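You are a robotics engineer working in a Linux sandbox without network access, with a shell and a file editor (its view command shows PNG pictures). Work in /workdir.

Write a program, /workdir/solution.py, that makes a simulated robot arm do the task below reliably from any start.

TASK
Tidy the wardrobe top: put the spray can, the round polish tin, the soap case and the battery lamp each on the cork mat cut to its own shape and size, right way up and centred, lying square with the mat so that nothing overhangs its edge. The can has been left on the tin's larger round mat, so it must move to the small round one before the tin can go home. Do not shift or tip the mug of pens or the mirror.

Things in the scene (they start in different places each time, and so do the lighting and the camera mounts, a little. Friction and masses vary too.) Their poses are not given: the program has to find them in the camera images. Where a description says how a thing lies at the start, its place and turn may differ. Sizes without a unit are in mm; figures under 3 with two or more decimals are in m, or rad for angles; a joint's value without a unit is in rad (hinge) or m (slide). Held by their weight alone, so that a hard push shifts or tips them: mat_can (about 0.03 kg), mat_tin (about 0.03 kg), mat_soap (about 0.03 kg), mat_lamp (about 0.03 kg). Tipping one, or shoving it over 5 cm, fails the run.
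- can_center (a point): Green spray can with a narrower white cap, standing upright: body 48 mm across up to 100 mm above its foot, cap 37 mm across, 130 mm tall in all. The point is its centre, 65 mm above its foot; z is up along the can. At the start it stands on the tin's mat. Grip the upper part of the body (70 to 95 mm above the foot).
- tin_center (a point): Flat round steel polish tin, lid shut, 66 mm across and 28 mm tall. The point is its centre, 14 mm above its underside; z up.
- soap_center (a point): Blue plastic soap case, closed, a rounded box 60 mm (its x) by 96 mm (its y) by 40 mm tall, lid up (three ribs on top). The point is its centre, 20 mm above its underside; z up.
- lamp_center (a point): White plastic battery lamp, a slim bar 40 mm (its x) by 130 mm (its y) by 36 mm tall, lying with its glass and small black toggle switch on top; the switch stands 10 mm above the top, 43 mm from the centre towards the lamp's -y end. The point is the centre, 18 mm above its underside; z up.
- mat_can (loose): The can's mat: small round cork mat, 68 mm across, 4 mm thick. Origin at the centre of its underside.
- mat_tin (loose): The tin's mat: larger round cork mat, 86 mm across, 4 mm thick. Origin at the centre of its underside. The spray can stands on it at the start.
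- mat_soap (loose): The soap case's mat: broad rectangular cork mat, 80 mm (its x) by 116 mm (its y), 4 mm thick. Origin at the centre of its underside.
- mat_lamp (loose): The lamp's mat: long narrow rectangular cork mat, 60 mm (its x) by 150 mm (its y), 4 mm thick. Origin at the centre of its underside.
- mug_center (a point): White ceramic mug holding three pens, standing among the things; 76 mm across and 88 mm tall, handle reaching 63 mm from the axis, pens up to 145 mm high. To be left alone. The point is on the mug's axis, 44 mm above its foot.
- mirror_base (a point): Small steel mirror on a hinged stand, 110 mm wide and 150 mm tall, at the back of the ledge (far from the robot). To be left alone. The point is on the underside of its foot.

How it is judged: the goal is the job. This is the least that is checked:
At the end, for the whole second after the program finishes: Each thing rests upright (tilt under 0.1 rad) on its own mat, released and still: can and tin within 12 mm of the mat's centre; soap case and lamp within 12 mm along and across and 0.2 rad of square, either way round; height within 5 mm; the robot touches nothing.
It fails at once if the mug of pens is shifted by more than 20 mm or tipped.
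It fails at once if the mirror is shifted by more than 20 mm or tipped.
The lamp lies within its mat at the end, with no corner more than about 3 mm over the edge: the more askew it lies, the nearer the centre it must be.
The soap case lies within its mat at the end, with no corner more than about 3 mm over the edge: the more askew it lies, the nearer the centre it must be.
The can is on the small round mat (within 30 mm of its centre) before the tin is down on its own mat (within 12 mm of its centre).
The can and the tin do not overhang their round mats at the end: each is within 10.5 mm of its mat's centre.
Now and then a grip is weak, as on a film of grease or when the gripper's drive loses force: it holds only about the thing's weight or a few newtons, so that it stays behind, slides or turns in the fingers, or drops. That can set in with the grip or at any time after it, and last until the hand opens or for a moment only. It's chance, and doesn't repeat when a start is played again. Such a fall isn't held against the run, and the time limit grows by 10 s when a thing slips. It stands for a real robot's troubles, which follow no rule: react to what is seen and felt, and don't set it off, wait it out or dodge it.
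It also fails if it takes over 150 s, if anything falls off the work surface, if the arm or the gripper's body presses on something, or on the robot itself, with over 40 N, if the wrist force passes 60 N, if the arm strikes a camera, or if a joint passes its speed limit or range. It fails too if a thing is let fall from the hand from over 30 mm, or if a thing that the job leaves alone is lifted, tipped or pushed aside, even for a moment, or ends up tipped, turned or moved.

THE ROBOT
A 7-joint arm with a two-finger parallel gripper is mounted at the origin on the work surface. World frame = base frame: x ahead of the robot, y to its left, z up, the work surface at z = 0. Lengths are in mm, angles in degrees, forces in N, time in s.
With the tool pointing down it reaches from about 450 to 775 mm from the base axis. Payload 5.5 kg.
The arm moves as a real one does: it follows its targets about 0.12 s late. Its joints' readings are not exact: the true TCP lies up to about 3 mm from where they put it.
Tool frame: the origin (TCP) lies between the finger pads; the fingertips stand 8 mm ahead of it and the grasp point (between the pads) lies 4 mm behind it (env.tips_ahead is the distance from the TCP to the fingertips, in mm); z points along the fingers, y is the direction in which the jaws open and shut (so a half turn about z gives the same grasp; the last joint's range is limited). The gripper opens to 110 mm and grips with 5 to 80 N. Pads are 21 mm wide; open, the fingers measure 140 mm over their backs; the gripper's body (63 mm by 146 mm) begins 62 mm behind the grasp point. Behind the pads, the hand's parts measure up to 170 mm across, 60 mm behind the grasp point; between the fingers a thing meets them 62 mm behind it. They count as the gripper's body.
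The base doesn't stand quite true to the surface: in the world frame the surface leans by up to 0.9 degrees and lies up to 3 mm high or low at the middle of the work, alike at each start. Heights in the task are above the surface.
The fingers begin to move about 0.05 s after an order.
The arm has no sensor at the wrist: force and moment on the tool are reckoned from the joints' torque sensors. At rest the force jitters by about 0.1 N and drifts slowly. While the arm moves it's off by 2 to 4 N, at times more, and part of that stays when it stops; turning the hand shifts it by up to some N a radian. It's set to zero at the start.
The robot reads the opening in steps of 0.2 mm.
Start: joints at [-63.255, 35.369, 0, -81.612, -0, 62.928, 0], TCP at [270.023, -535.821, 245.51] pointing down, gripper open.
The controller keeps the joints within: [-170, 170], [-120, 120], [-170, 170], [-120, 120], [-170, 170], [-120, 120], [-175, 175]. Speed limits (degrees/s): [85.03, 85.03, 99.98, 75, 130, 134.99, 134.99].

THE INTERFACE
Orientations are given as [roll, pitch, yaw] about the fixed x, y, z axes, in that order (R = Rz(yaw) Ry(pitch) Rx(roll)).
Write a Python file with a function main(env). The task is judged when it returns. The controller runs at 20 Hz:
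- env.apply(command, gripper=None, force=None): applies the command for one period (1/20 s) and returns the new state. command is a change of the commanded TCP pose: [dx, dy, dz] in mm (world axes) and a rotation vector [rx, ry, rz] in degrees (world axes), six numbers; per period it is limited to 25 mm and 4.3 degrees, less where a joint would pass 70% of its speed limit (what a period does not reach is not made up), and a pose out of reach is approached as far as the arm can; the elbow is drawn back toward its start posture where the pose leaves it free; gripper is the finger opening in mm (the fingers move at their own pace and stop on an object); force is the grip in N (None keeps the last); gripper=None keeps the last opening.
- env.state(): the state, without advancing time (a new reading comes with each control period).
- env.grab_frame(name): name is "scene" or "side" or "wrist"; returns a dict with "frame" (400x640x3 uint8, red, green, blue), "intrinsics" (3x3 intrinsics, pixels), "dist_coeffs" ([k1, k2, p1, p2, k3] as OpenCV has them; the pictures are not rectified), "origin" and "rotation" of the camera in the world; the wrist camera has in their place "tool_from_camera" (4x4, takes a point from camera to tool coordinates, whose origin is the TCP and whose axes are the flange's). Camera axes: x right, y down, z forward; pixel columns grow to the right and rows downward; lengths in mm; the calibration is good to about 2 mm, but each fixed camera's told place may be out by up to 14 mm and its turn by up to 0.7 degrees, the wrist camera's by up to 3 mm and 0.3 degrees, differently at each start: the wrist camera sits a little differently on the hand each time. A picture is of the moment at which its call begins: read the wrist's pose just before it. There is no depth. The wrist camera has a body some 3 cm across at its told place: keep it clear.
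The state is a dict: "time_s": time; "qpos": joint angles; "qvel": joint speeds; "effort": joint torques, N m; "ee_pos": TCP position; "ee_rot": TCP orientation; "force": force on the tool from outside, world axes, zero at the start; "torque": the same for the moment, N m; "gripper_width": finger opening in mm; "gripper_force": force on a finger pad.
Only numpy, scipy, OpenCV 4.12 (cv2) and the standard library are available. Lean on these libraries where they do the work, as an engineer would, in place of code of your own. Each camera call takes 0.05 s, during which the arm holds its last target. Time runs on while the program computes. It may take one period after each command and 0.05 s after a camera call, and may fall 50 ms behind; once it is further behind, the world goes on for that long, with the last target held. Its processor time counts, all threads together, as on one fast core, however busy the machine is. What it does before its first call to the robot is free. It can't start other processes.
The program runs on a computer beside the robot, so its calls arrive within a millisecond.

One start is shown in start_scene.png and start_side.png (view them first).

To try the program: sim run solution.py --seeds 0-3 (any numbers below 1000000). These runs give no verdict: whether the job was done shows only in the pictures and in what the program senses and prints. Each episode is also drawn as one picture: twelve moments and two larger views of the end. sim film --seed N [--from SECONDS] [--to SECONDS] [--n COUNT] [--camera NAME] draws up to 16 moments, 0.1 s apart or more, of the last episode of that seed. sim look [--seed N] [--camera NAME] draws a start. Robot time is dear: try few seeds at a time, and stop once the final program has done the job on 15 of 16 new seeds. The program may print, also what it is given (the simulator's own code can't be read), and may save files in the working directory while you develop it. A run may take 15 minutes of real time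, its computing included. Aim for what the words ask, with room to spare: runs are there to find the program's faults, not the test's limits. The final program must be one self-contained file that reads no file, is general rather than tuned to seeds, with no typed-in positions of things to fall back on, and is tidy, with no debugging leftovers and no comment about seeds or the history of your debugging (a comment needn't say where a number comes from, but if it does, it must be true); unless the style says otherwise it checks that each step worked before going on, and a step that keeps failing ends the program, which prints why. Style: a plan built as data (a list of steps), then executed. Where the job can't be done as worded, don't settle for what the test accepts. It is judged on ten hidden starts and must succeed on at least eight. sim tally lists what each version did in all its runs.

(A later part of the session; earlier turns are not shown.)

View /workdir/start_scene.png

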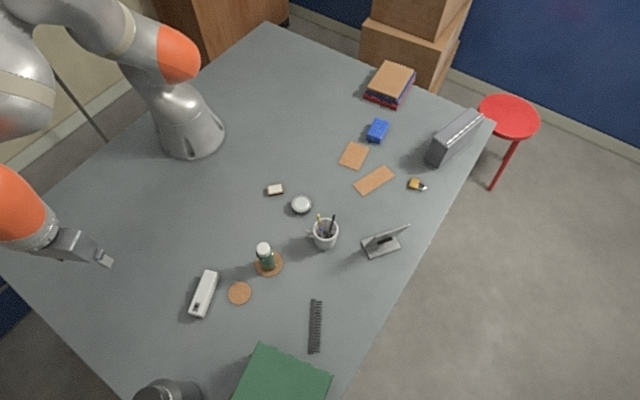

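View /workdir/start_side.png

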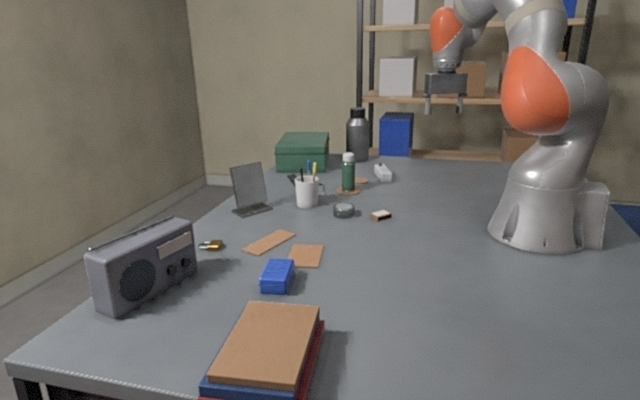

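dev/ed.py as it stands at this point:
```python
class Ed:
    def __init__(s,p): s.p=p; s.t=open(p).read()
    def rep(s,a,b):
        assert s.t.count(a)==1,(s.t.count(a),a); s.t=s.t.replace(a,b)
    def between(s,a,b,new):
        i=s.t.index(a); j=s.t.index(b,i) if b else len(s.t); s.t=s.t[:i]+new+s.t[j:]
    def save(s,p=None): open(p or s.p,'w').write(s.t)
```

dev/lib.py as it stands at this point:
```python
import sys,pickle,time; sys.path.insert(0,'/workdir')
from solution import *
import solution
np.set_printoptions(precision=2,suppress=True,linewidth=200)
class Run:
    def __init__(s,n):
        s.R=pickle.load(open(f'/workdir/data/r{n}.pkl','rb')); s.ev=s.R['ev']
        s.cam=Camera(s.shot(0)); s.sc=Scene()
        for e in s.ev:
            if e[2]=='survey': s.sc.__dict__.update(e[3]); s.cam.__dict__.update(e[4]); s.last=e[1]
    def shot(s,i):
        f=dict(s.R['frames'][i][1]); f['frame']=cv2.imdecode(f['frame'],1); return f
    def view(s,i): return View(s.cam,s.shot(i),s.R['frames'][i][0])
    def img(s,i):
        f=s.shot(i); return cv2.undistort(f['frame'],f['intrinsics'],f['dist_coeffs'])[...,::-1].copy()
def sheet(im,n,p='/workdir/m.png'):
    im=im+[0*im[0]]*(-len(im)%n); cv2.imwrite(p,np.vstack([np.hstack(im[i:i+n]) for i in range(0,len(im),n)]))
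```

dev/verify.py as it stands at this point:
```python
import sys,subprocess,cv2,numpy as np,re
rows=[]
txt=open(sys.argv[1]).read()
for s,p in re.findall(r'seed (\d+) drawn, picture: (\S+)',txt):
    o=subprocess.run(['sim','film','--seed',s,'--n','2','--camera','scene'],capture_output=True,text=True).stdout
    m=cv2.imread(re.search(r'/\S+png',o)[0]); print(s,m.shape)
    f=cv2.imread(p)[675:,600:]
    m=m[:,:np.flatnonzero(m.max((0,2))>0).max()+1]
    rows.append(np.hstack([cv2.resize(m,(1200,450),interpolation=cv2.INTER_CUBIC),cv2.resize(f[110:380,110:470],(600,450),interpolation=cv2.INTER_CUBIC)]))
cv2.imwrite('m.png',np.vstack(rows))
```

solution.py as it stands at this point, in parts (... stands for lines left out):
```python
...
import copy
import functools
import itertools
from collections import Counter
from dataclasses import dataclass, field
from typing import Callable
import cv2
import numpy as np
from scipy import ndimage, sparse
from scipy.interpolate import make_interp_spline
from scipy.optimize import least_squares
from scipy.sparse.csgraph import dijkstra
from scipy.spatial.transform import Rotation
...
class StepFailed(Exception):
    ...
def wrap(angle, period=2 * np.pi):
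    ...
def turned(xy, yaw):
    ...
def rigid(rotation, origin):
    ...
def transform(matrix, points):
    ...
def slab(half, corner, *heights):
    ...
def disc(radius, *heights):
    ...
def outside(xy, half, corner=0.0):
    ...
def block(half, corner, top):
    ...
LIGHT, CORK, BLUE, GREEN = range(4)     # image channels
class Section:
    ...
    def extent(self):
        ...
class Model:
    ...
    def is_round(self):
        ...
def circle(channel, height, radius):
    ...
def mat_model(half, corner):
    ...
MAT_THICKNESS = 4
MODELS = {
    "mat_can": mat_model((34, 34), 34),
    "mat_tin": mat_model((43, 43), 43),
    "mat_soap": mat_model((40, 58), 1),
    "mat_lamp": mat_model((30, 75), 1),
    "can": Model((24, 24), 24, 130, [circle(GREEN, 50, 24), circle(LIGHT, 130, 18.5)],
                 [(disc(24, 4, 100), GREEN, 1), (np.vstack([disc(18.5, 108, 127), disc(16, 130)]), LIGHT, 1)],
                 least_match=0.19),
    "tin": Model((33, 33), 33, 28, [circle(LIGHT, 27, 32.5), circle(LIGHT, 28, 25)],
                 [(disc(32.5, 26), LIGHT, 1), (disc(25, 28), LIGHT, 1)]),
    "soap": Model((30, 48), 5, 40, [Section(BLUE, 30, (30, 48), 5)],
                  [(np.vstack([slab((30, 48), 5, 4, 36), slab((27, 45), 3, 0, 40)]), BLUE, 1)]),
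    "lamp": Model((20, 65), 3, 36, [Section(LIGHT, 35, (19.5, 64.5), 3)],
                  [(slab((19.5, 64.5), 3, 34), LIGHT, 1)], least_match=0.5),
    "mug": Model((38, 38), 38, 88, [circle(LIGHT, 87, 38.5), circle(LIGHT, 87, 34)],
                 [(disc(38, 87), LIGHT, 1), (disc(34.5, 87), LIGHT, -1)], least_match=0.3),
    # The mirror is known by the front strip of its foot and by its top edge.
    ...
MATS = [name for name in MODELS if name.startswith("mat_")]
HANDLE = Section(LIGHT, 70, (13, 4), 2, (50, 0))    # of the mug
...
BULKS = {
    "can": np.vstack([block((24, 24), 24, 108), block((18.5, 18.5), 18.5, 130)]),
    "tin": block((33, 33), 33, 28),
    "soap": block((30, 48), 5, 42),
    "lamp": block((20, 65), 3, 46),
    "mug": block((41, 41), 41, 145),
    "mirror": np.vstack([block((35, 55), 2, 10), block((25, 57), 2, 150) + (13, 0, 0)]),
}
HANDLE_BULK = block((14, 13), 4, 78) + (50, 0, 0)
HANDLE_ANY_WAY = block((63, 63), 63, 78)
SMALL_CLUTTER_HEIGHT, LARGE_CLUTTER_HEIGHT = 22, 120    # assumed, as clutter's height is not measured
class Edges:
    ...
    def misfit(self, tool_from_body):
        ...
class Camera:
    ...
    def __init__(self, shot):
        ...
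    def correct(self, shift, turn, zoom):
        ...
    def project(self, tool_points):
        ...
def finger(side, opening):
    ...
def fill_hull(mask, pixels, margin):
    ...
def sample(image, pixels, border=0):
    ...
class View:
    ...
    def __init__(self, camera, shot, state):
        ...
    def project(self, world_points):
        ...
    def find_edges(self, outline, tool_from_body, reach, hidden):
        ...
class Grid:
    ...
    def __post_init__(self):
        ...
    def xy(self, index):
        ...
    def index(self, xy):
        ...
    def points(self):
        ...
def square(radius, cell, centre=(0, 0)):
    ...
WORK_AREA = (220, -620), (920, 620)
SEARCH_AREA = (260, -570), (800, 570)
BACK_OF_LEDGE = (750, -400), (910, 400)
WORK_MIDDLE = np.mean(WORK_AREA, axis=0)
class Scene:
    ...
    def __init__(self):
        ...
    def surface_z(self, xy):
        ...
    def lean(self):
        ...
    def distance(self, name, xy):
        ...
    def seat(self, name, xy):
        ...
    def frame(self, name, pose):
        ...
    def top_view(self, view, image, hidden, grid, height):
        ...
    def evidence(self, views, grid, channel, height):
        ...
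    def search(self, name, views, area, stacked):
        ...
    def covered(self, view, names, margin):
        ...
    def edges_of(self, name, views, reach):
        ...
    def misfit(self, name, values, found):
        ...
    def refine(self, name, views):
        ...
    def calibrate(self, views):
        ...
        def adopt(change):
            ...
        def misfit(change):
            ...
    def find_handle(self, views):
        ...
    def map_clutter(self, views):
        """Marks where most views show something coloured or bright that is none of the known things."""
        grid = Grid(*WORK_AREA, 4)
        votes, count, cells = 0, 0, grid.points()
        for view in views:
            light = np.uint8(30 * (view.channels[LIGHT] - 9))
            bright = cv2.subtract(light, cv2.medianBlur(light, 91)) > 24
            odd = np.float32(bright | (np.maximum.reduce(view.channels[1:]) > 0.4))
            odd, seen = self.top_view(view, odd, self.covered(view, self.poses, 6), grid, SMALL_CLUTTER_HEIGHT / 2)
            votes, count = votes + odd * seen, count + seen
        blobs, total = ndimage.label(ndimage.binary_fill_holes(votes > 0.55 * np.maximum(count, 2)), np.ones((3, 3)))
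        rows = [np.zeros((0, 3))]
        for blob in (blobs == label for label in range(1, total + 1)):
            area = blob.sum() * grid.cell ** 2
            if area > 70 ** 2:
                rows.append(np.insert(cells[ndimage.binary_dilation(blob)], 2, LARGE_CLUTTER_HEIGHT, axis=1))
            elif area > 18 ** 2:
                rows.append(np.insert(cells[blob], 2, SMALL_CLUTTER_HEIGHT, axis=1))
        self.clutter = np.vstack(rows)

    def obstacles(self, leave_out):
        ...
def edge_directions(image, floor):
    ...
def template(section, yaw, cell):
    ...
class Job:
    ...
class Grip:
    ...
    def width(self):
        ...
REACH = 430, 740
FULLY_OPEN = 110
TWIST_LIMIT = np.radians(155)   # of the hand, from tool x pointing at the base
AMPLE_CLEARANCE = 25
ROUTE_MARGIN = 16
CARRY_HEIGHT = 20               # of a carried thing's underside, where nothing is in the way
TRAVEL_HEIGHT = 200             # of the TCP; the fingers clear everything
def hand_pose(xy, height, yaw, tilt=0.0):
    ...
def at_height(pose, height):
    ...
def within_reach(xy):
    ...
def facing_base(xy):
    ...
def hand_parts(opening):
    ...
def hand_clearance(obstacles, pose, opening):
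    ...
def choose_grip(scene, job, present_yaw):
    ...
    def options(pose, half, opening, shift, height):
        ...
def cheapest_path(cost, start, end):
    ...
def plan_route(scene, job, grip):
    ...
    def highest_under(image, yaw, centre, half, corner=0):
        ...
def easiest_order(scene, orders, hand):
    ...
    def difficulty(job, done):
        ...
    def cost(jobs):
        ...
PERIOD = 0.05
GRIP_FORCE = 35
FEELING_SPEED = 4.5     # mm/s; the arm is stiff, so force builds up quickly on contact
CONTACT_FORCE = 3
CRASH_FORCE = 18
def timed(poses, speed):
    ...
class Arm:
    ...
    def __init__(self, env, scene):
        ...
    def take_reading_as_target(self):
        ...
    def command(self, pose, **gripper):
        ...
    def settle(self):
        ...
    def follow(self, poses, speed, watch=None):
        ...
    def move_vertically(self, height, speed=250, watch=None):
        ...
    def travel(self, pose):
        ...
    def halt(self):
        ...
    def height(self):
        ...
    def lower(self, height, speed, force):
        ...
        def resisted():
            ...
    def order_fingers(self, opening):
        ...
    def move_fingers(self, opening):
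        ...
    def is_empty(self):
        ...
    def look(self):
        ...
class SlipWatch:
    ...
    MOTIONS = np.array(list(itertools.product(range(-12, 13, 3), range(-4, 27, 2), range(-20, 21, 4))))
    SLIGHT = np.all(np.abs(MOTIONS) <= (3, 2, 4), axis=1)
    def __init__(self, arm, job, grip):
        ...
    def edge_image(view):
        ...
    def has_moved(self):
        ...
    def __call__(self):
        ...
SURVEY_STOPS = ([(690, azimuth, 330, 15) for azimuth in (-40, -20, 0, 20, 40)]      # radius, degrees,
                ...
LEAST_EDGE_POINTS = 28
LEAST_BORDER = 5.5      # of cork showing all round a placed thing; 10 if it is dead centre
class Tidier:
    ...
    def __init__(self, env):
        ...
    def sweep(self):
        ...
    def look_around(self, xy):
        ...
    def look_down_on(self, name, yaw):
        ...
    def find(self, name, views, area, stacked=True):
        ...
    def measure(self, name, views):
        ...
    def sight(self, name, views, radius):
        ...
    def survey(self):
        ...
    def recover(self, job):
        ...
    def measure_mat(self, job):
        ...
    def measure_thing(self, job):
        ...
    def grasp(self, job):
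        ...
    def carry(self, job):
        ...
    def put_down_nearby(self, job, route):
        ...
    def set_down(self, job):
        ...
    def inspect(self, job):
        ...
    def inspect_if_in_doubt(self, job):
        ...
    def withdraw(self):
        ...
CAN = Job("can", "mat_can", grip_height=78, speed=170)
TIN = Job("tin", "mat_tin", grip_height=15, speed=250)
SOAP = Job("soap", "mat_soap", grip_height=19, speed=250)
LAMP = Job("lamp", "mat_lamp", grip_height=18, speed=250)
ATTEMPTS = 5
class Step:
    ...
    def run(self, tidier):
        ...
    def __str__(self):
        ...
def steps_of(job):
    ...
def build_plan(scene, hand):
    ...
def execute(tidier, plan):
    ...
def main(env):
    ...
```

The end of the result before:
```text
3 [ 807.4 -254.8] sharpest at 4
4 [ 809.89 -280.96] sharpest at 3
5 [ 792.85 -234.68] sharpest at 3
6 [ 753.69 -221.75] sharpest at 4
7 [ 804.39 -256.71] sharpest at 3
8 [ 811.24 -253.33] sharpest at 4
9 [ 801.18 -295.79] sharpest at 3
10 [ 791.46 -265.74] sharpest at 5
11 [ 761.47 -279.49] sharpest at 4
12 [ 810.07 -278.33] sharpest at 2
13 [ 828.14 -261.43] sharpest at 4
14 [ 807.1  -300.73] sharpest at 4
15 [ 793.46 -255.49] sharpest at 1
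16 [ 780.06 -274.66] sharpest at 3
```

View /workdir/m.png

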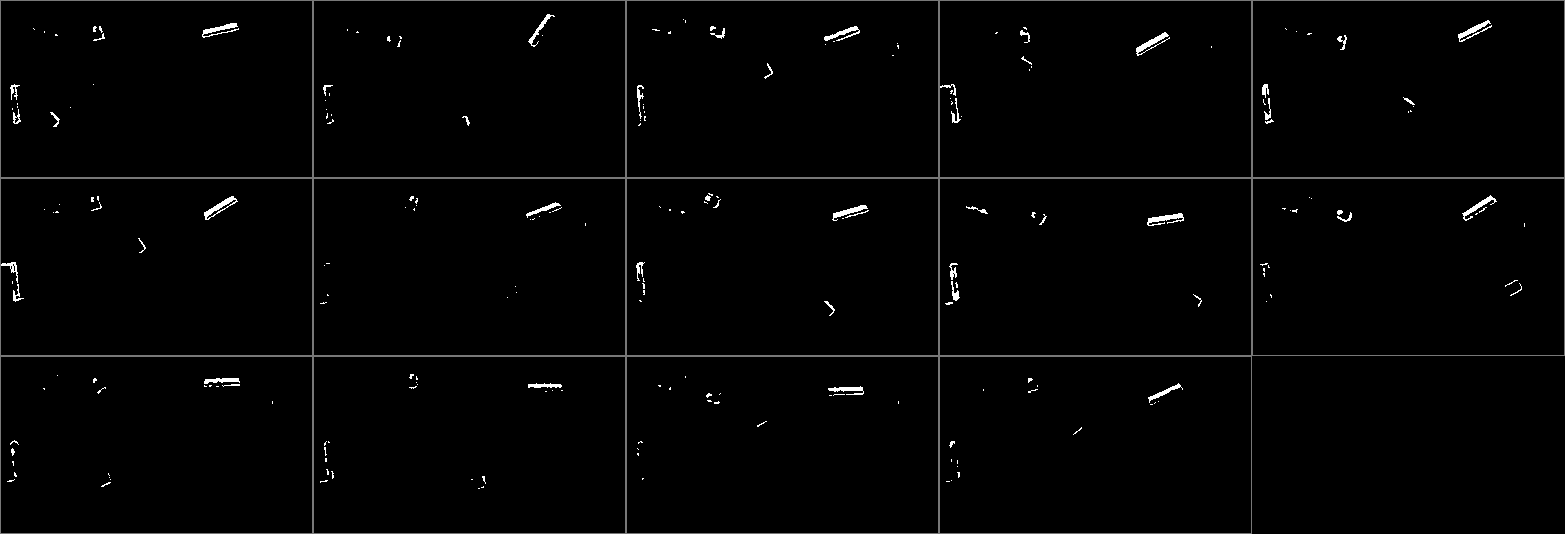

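```bash
cd /workdir; python3 - <<'E'
import sys; sys.path.insert(0,'dev')
from ed import Ed
e=Ed('solution.py')
e.rep('''Marks where most views show something coloured or bright that is none of the known things.''','''Marks where most views show something unknown: coloured, bright, or dark and rougher than shadow.''')
e.between("            bright = cv2.subtract","            odd, seen =",'''            contrast = (np.float32(light) - cv2.medianBlur(light, 91)) / 30
            roughness = cv2.blur(np.abs(cv2.Laplacian(view.channels[LIGHT], -1)), (9, 9))
            dark = (cv2.blur(contrast, (5, 5)) < -0.73) & (roughness > 0.11)
            odd = np.float32(dark | (contrast > 0.8) | (np.maximum.reduce(view.channels[1:]) > 0.4))
''')
e.rep("area > 70 ** 2","area > 90 ** 2")
e.save()
E
cat > dev/t11.py <<'E'
from lib import *
im=[]
for n in range(3,17):
    r=Run(n); V=[r.view(i) for i in range(r.last-9,r.last+1)]; sc=r.sc
    sc.find_handle(V); sc.map_clutter(V)
    g=Grid(*WORK_AREA,4); b=np.zeros(g.shape,bool); b[g.index(sc.clutter[:,:2])]=1; L,k=ndimage.label(b,np.ones((3,3)))
    print(n,sc.handle_is_known,sorted(np.sqrt(np.bincount(L.ravel())[1:]*16).astype(int).tolist()),[int(choose_grip(sc,j,3.1).clearance) for j in (CAN,SOAP,LAMP)])
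    g=Grid(*WORK_AREA,3); o=sc.obstacles(None); m=np.zeros(g.shape,'u1'); np.maximum.at(m,g.index(o[:,:2]),np.uint8(o[:,2]+90)); im.append(cv2.copyMakeBorder(cv2.dilate(m,np.ones((2,2)))[::-1,::-1],1,1,1,1,0,value=80))
sheet(im,4)
E
awk 'length>120{print FILENAME": "FNR}' solution.py; python3 dev/t11.py
```

View /workdir/m.png

```text
3 True [27, 46, 49, 51, 108, 129] [25, 25, 25]
4 True [43, 46, 48, 108, 136] [25, 25, 25]
5 True [47, 52, 53, 109, 135] [25, 25, 9]
6 True [19, 45, 51, 54, 108, 138] [25, 18, 25]
7 True [20, 46, 51, 58, 109, 127] [25, 25, 25]
8 True [44, 52, 67, 111, 128] [25, 25, 17]
9 True [43, 45, 50, 103, 119] [25, 25, 21]
10 True [23, 49, 52, 52, 106, 132] [25, 25, 25]
11 True [19, 19, 44, 51, 55, 112, 126] [25, 23, 25]
12 True [47, 53, 53, 107, 132] [25, 21, 25]
13 True [19, 40, 46, 51, 108, 134] [25, 17, 25]
14 True [44, 44, 51, 107, 124] [25, 25, 16]
15 True [19, 44, 47, 50, 87, 129] [25, 25, 25]
16 False [42, 46, 49, 108, 131] [25, 25, 25]
```

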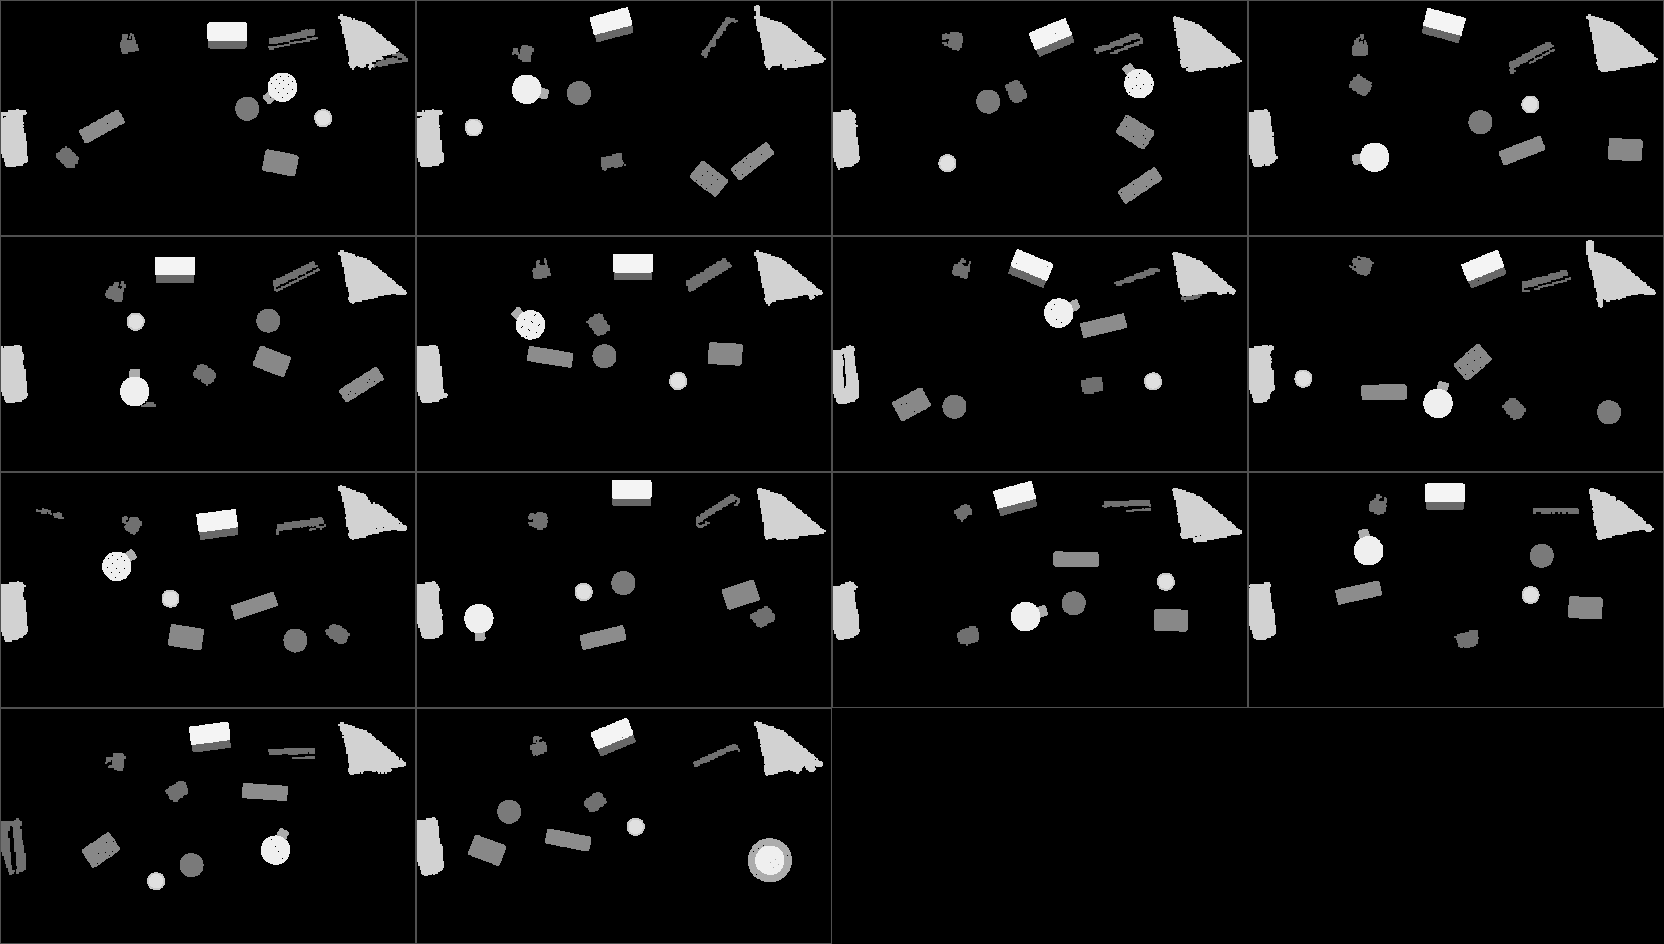

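```bash
cd /workdir; sed -i 's/area > 90 \*\* 2/area > 78 ** 2/' solution.py; md5sum solution.py; sim run solution.py --seeds 200-203 | tee dev/f2.txt; python3 dev/verify.py dev/f2.txt >/dev/null
```

View /workdir/m.png

```text
45b6809d95eff6f45300d07ec7e6bc8f  solution.py
seed 200: ran (79.1 s, 3.25 s of it while the program computed)
  peaks (forces smoothed over 0.04 s; joint_speed as a share of its limit): {'wrist_N': 21.0, 'joint_speed': 0.58}
  printed:
    can in place at 28 s: 0.1 mm from the mat's centre, narrowest border 9.9 mm
    tin in place at 45 s: 0.5 mm from the mat's centre, narrowest border 9.5 mm
    soap in place at 64 s: 1.0 mm from the mat's centre, narrowest border 9.1 mm
    lamp in place at 78 s: 0.7 mm from the mat's centre, narrowest border 9.4 mm
    All four things are on their mats.
seed 201: ran (93.18 s, 3.38 s of it while the program computed)
  peaks (forces smoothed over 0.04 s; joint_speed as a share of its limit): {'wrist_N': 9.41, 'joint_speed': 0.58}
  printed:
    lamp in place at 31 s: 1.0 mm from the mat's centre, narrowest border 9.0 mm
    can in place at 49 s: 1.3 mm from the mat's centre, narrowest border 8.7 mm
    tin in place at 70 s: 1.0 mm from the mat's centre, narrowest border 9.0 mm
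    soap in place at 92 s: 1.9 mm from the mat's centre, narrowest border 8.1 mm
    All four things are on their mats.
seed 202: ran (82.95 s, 3.35 s of it while the program computed)
  peaks (forces smoothed over 0.04 s; joint_speed as a share of its limit): {'wrist_N': 18.44, 'joint_speed': 0.58}
  printed:
    lamp in place at 34 s: 1.0 mm from the mat's centre, narrowest border 9.0 mm
    can in place at 52 s: 0.4 mm from the mat's centre, narrowest border 9.6 mm
    soap in place at 67 s: 2.0 mm from the mat's centre, narrowest border 7.9 mm
    tin in place at 82 s: 0.5 mm from the mat's centre, narrowest border 9.5 mm
    All four things are on their mats.
seed 203: ran (77.13 s, 3.57 s of it while the program computed)
  peaks (forces smoothed over 0.04 s; joint_speed as a share of its limit): {'wrist_N': 11.25, 'joint_speed': 0.59}
  printed:
    soap in place at 32 s: 2.3 mm from the mat's centre, narrowest border 7.7 mm
    lamp in place at 48 s: 1.8 mm from the mat's centre, narrowest border 8.3 mm
    can in place at 61 s: 0.6 mm from the mat's centre, narrowest border 9.4 mm
    tin in place at 76 s: 0.7 mm from the mat's centre, narrowest border 9.3 mm
    All four things are on their mats.
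seed 200 drawn, picture: /workdir/pics/film_33_200.png
seed 201 drawn, picture: /workdir/pics/film_33_201.png
seed 202 drawn, picture: /workdir/pics/film_33_202.png
seed 203 drawn, picture: /workdir/pics/film_33_203.png
4 run
```

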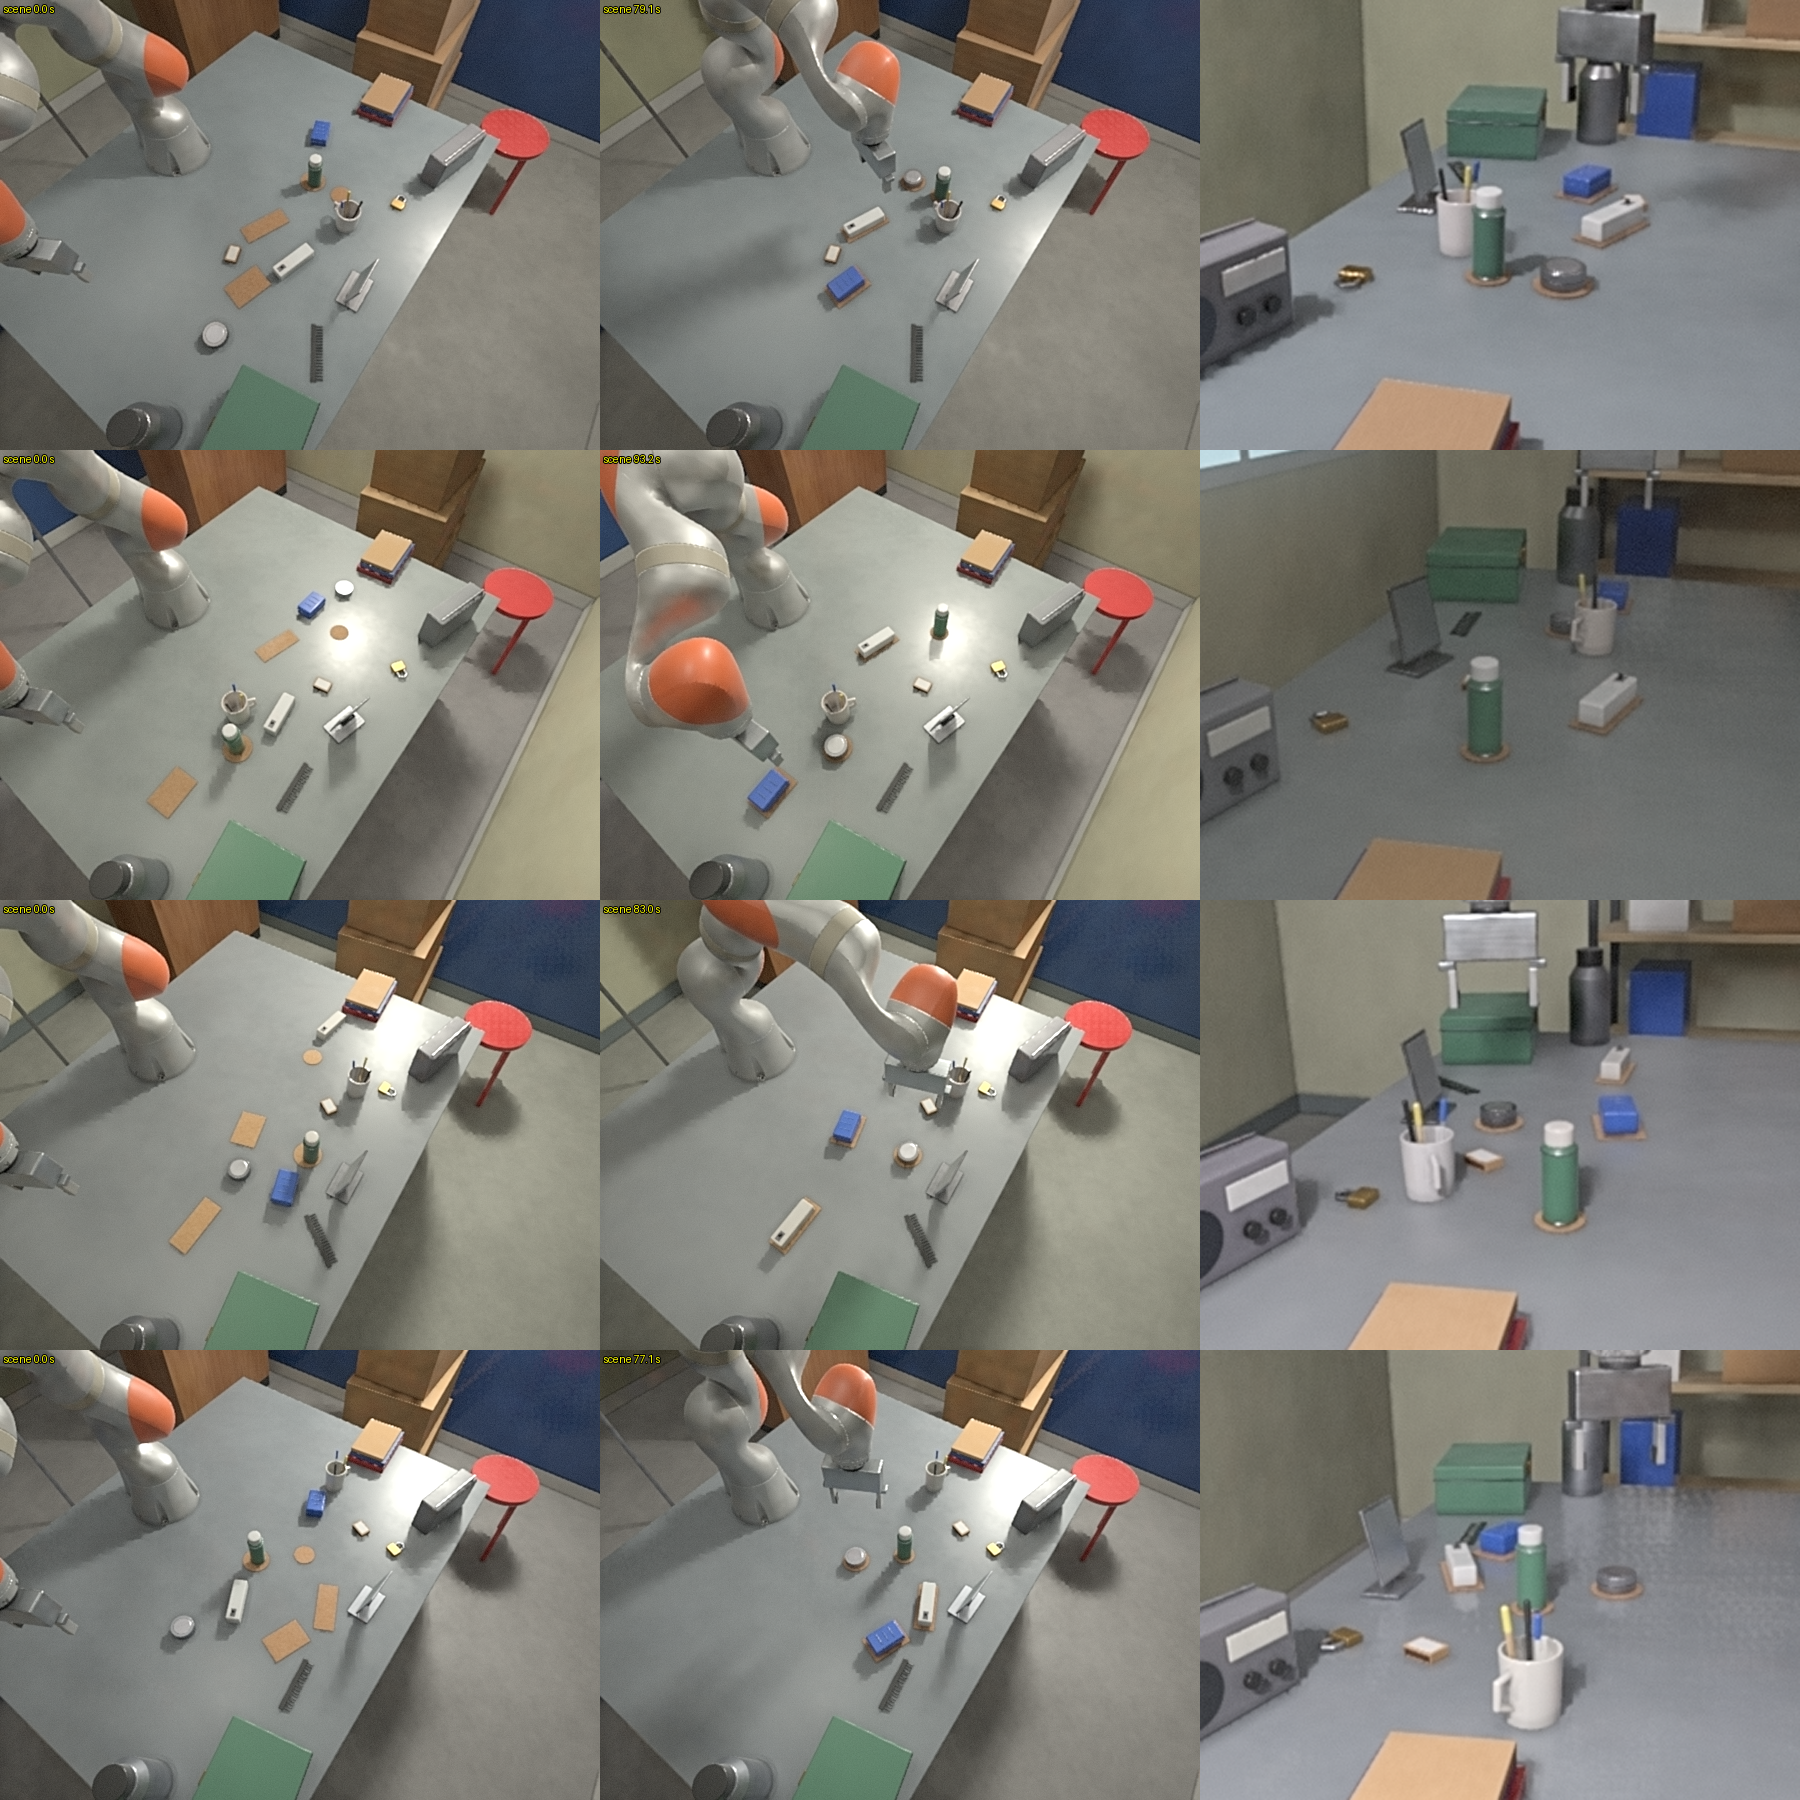

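```bash
cd /workdir; sim run solution.py --seeds 204-207 | tee dev/f3.txt; python3 dev/verify.py dev/f3.txt >/dev/null
```

View /workdir/m.png

```text
seed 204: ran (72.77 s, 3.57 s of it while the program computed)
  peaks (forces smoothed over 0.04 s; joint_speed as a share of its limit): {'wrist_N': 17.43, 'joint_speed': 0.57}
  printed:
    soap in place at 28 s: 1.6 mm from the mat's centre, narrowest border 8.5 mm
    lamp in place at 42 s: 1.1 mm from the mat's centre, narrowest border 8.9 mm
    can in place at 56 s: 1.0 mm from the mat's centre, narrowest border 9.0 mm
    tin in place at 71 s: 0.4 mm from the mat's centre, narrowest border 9.6 mm
    All four things are on their mats.
seed 205: ran (100.71 s, 3.51 s of it while the program computed)
  peaks (forces smoothed over 0.04 s; joint_speed as a share of its limit): {'wrist_N': 13.52, 'joint_speed': 0.58}
  printed:
    can in place at 33 s: 0.7 mm from the mat's centre, narrowest border 9.4 mm
    tin in place at 48 s: 0.3 mm from the mat's centre, narrowest border 9.7 mm
    lamp in place at 67 s: 0.6 mm from the mat's centre, narrowest border 9.4 mm
    inspect soap failed at 88 s: 5.5 mm from the mat's centre, narrowest border 4.3 mm
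    soap in place at 99 s: 1.0 mm from the mat's centre, narrowest border 9.0 mm
    All four things are on their mats.
seed 206: ran (72.73 s, 3.42 s of it while the program computed)
  peaks (forces smoothed over 0.04 s; joint_speed as a share of its limit): {'wrist_N': 9.36, 'joint_speed': 0.56}
  printed:
    soap in place at 28 s: 1.7 mm from the mat's centre, narrowest border 8.3 mm
    lamp in place at 42 s: 0.2 mm from the mat's centre, narrowest border 9.8 mm
    can in place at 56 s: 0.6 mm from the mat's centre, narrowest border 9.4 mm
    tin in place at 71 s: 0.4 mm from the mat's centre, narrowest border 9.6 mm
    All four things are on their mats.
seed 207: ran (85.12 s, 4.22 s of it while the program computed)
  peaks (forces smoothed over 0.04 s; joint_speed as a share of its limit): {'wrist_N': 16.65, 'joint_speed': 0.59}
  printed:
    can in place at 32 s: 0.3 mm from the mat's centre, narrowest border 9.7 mm
    lamp in place at 46 s: 0.6 mm from the mat's centre, narrowest border 9.1 mm
    tin in place at 64 s: 0.7 mm from the mat's centre, narrowest border 9.3 mm
    soap in place at 84 s: 0.2 mm from the mat's centre, narrowest border 9.7 mm
    All four things are on their mats.
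seed 204 drawn, picture: /workdir/pics/film_37_204.png
seed 205 drawn, picture: /workdir/pics/film_37_205.png
seed 206 drawn, picture: /workdir/pics/film_37_206.png
seed 207 drawn, picture: /workdir/pics/film_37_207.png
4 run
```

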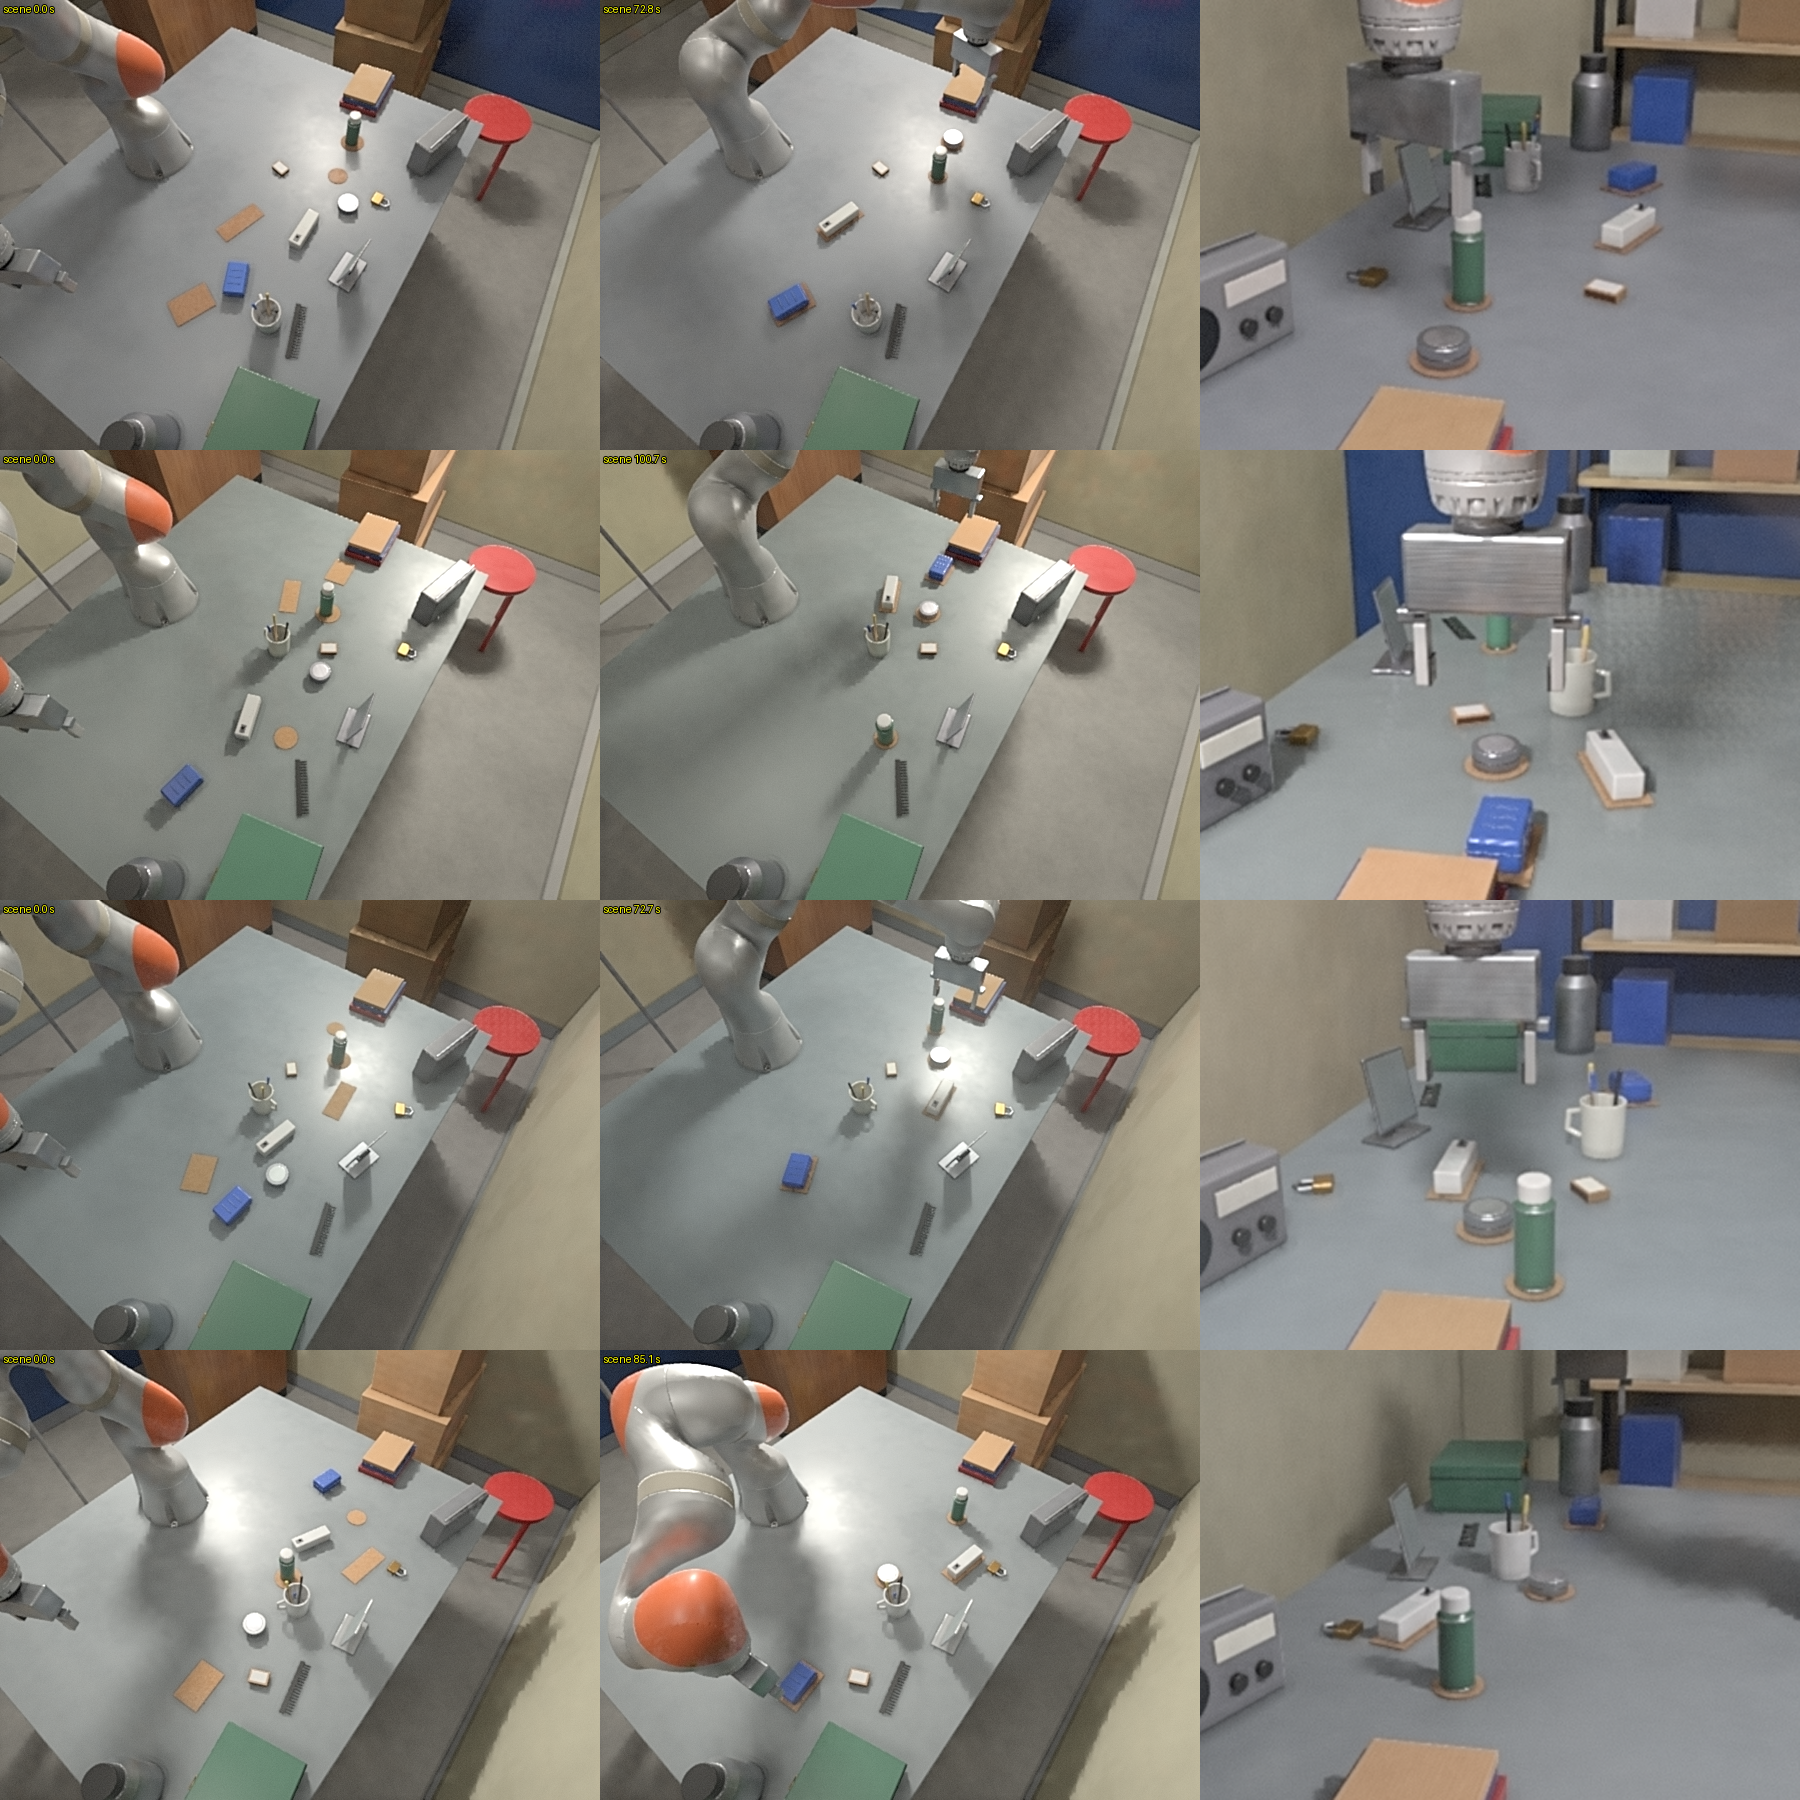

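```bash
cd /workdir; sim run solution.py --seeds 208-211 | tee dev/f4.txt; python3 dev/verify.py dev/f4.txt >/dev/null
```

View /workdir/m.png

```text
seed 208: ran (86.45 s, 3.35 s of it while the program computed)
  peaks (forces smoothed over 0.04 s; joint_speed as a share of its limit): {'wrist_N': 14.36, 'joint_speed': 0.59}
  printed:
    can in place at 32 s: 0.6 mm from the mat's centre, narrowest border 9.4 mm
    lamp in place at 49 s: 0.7 mm from the mat's centre, narrowest border 9.4 mm
    soap in place at 64 s: 1.6 mm from the mat's centre, narrowest border 8.5 mm
    tin in place at 85 s: 0.5 mm from the mat's centre, narrowest border 9.5 mm
    All four things are on their mats.
seed 209: ran (95.71 s, 3.61 s of it while the program computed)
  peaks (forces smoothed over 0.04 s; joint_speed as a share of its limit): {'wrist_N': 19.37, 'joint_speed': 0.59}
  printed:
    can in place at 31 s: 0.4 mm from the mat's centre, narrowest border 9.6 mm
    carry soap failed at 45 s: the grip lost its force
    soap in place at 64 s: 0.6 mm from the mat's centre, narrowest border 9.0 mm
    lamp in place at 78 s: 0.5 mm from the mat's centre, narrowest border 9.6 mm
    tin in place at 94 s: 0.5 mm from the mat's centre, narrowest border 9.5 mm
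    All four things are on their mats.
seed 210: ran (79.93 s, 3.52 s of it while the program computed)
  peaks (forces smoothed over 0.04 s; joint_speed as a share of its limit): {'wrist_N': 19.11, 'joint_speed': 0.58}
  printed:
    soap in place at 30 s: 2.7 mm from the mat's centre, narrowest border 7.3 mm
    can in place at 47 s: 1.2 mm from the mat's centre, narrowest border 8.8 mm
    tin in place at 62 s: 0.9 mm from the mat's centre, narrowest border 9.1 mm
    lamp in place at 78 s: 1.0 mm from the mat's centre, narrowest border 9.2 mm
    All four things are on their mats.
seed 211: ran (78.89 s, 3.29 s of it while the program computed)
  peaks (forces smoothed over 0.04 s; joint_speed as a share of its limit): {'wrist_N': 13.14, 'joint_speed': 0.58}
  printed:
    can in place at 31 s: 0.5 mm from the mat's centre, narrowest border 9.5 mm
    lamp in place at 45 s: 1.5 mm from the mat's centre, narrowest border 8.7 mm
    tin in place at 62 s: 1.5 mm from the mat's centre, narrowest border 8.5 mm
    soap in place at 77 s: 2.0 mm from the mat's centre, narrowest border 8.4 mm
    All four things are on their mats.
seed 208 drawn, picture: /workdir/pics/film_41_208.png
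seed 209 drawn, picture: /workdir/pics/film_41_209.png
seed 210 drawn, picture: /workdir/pics/film_41_210.png
seed 211 drawn, picture: /workdir/pics/film_41_211.png
4 run
```

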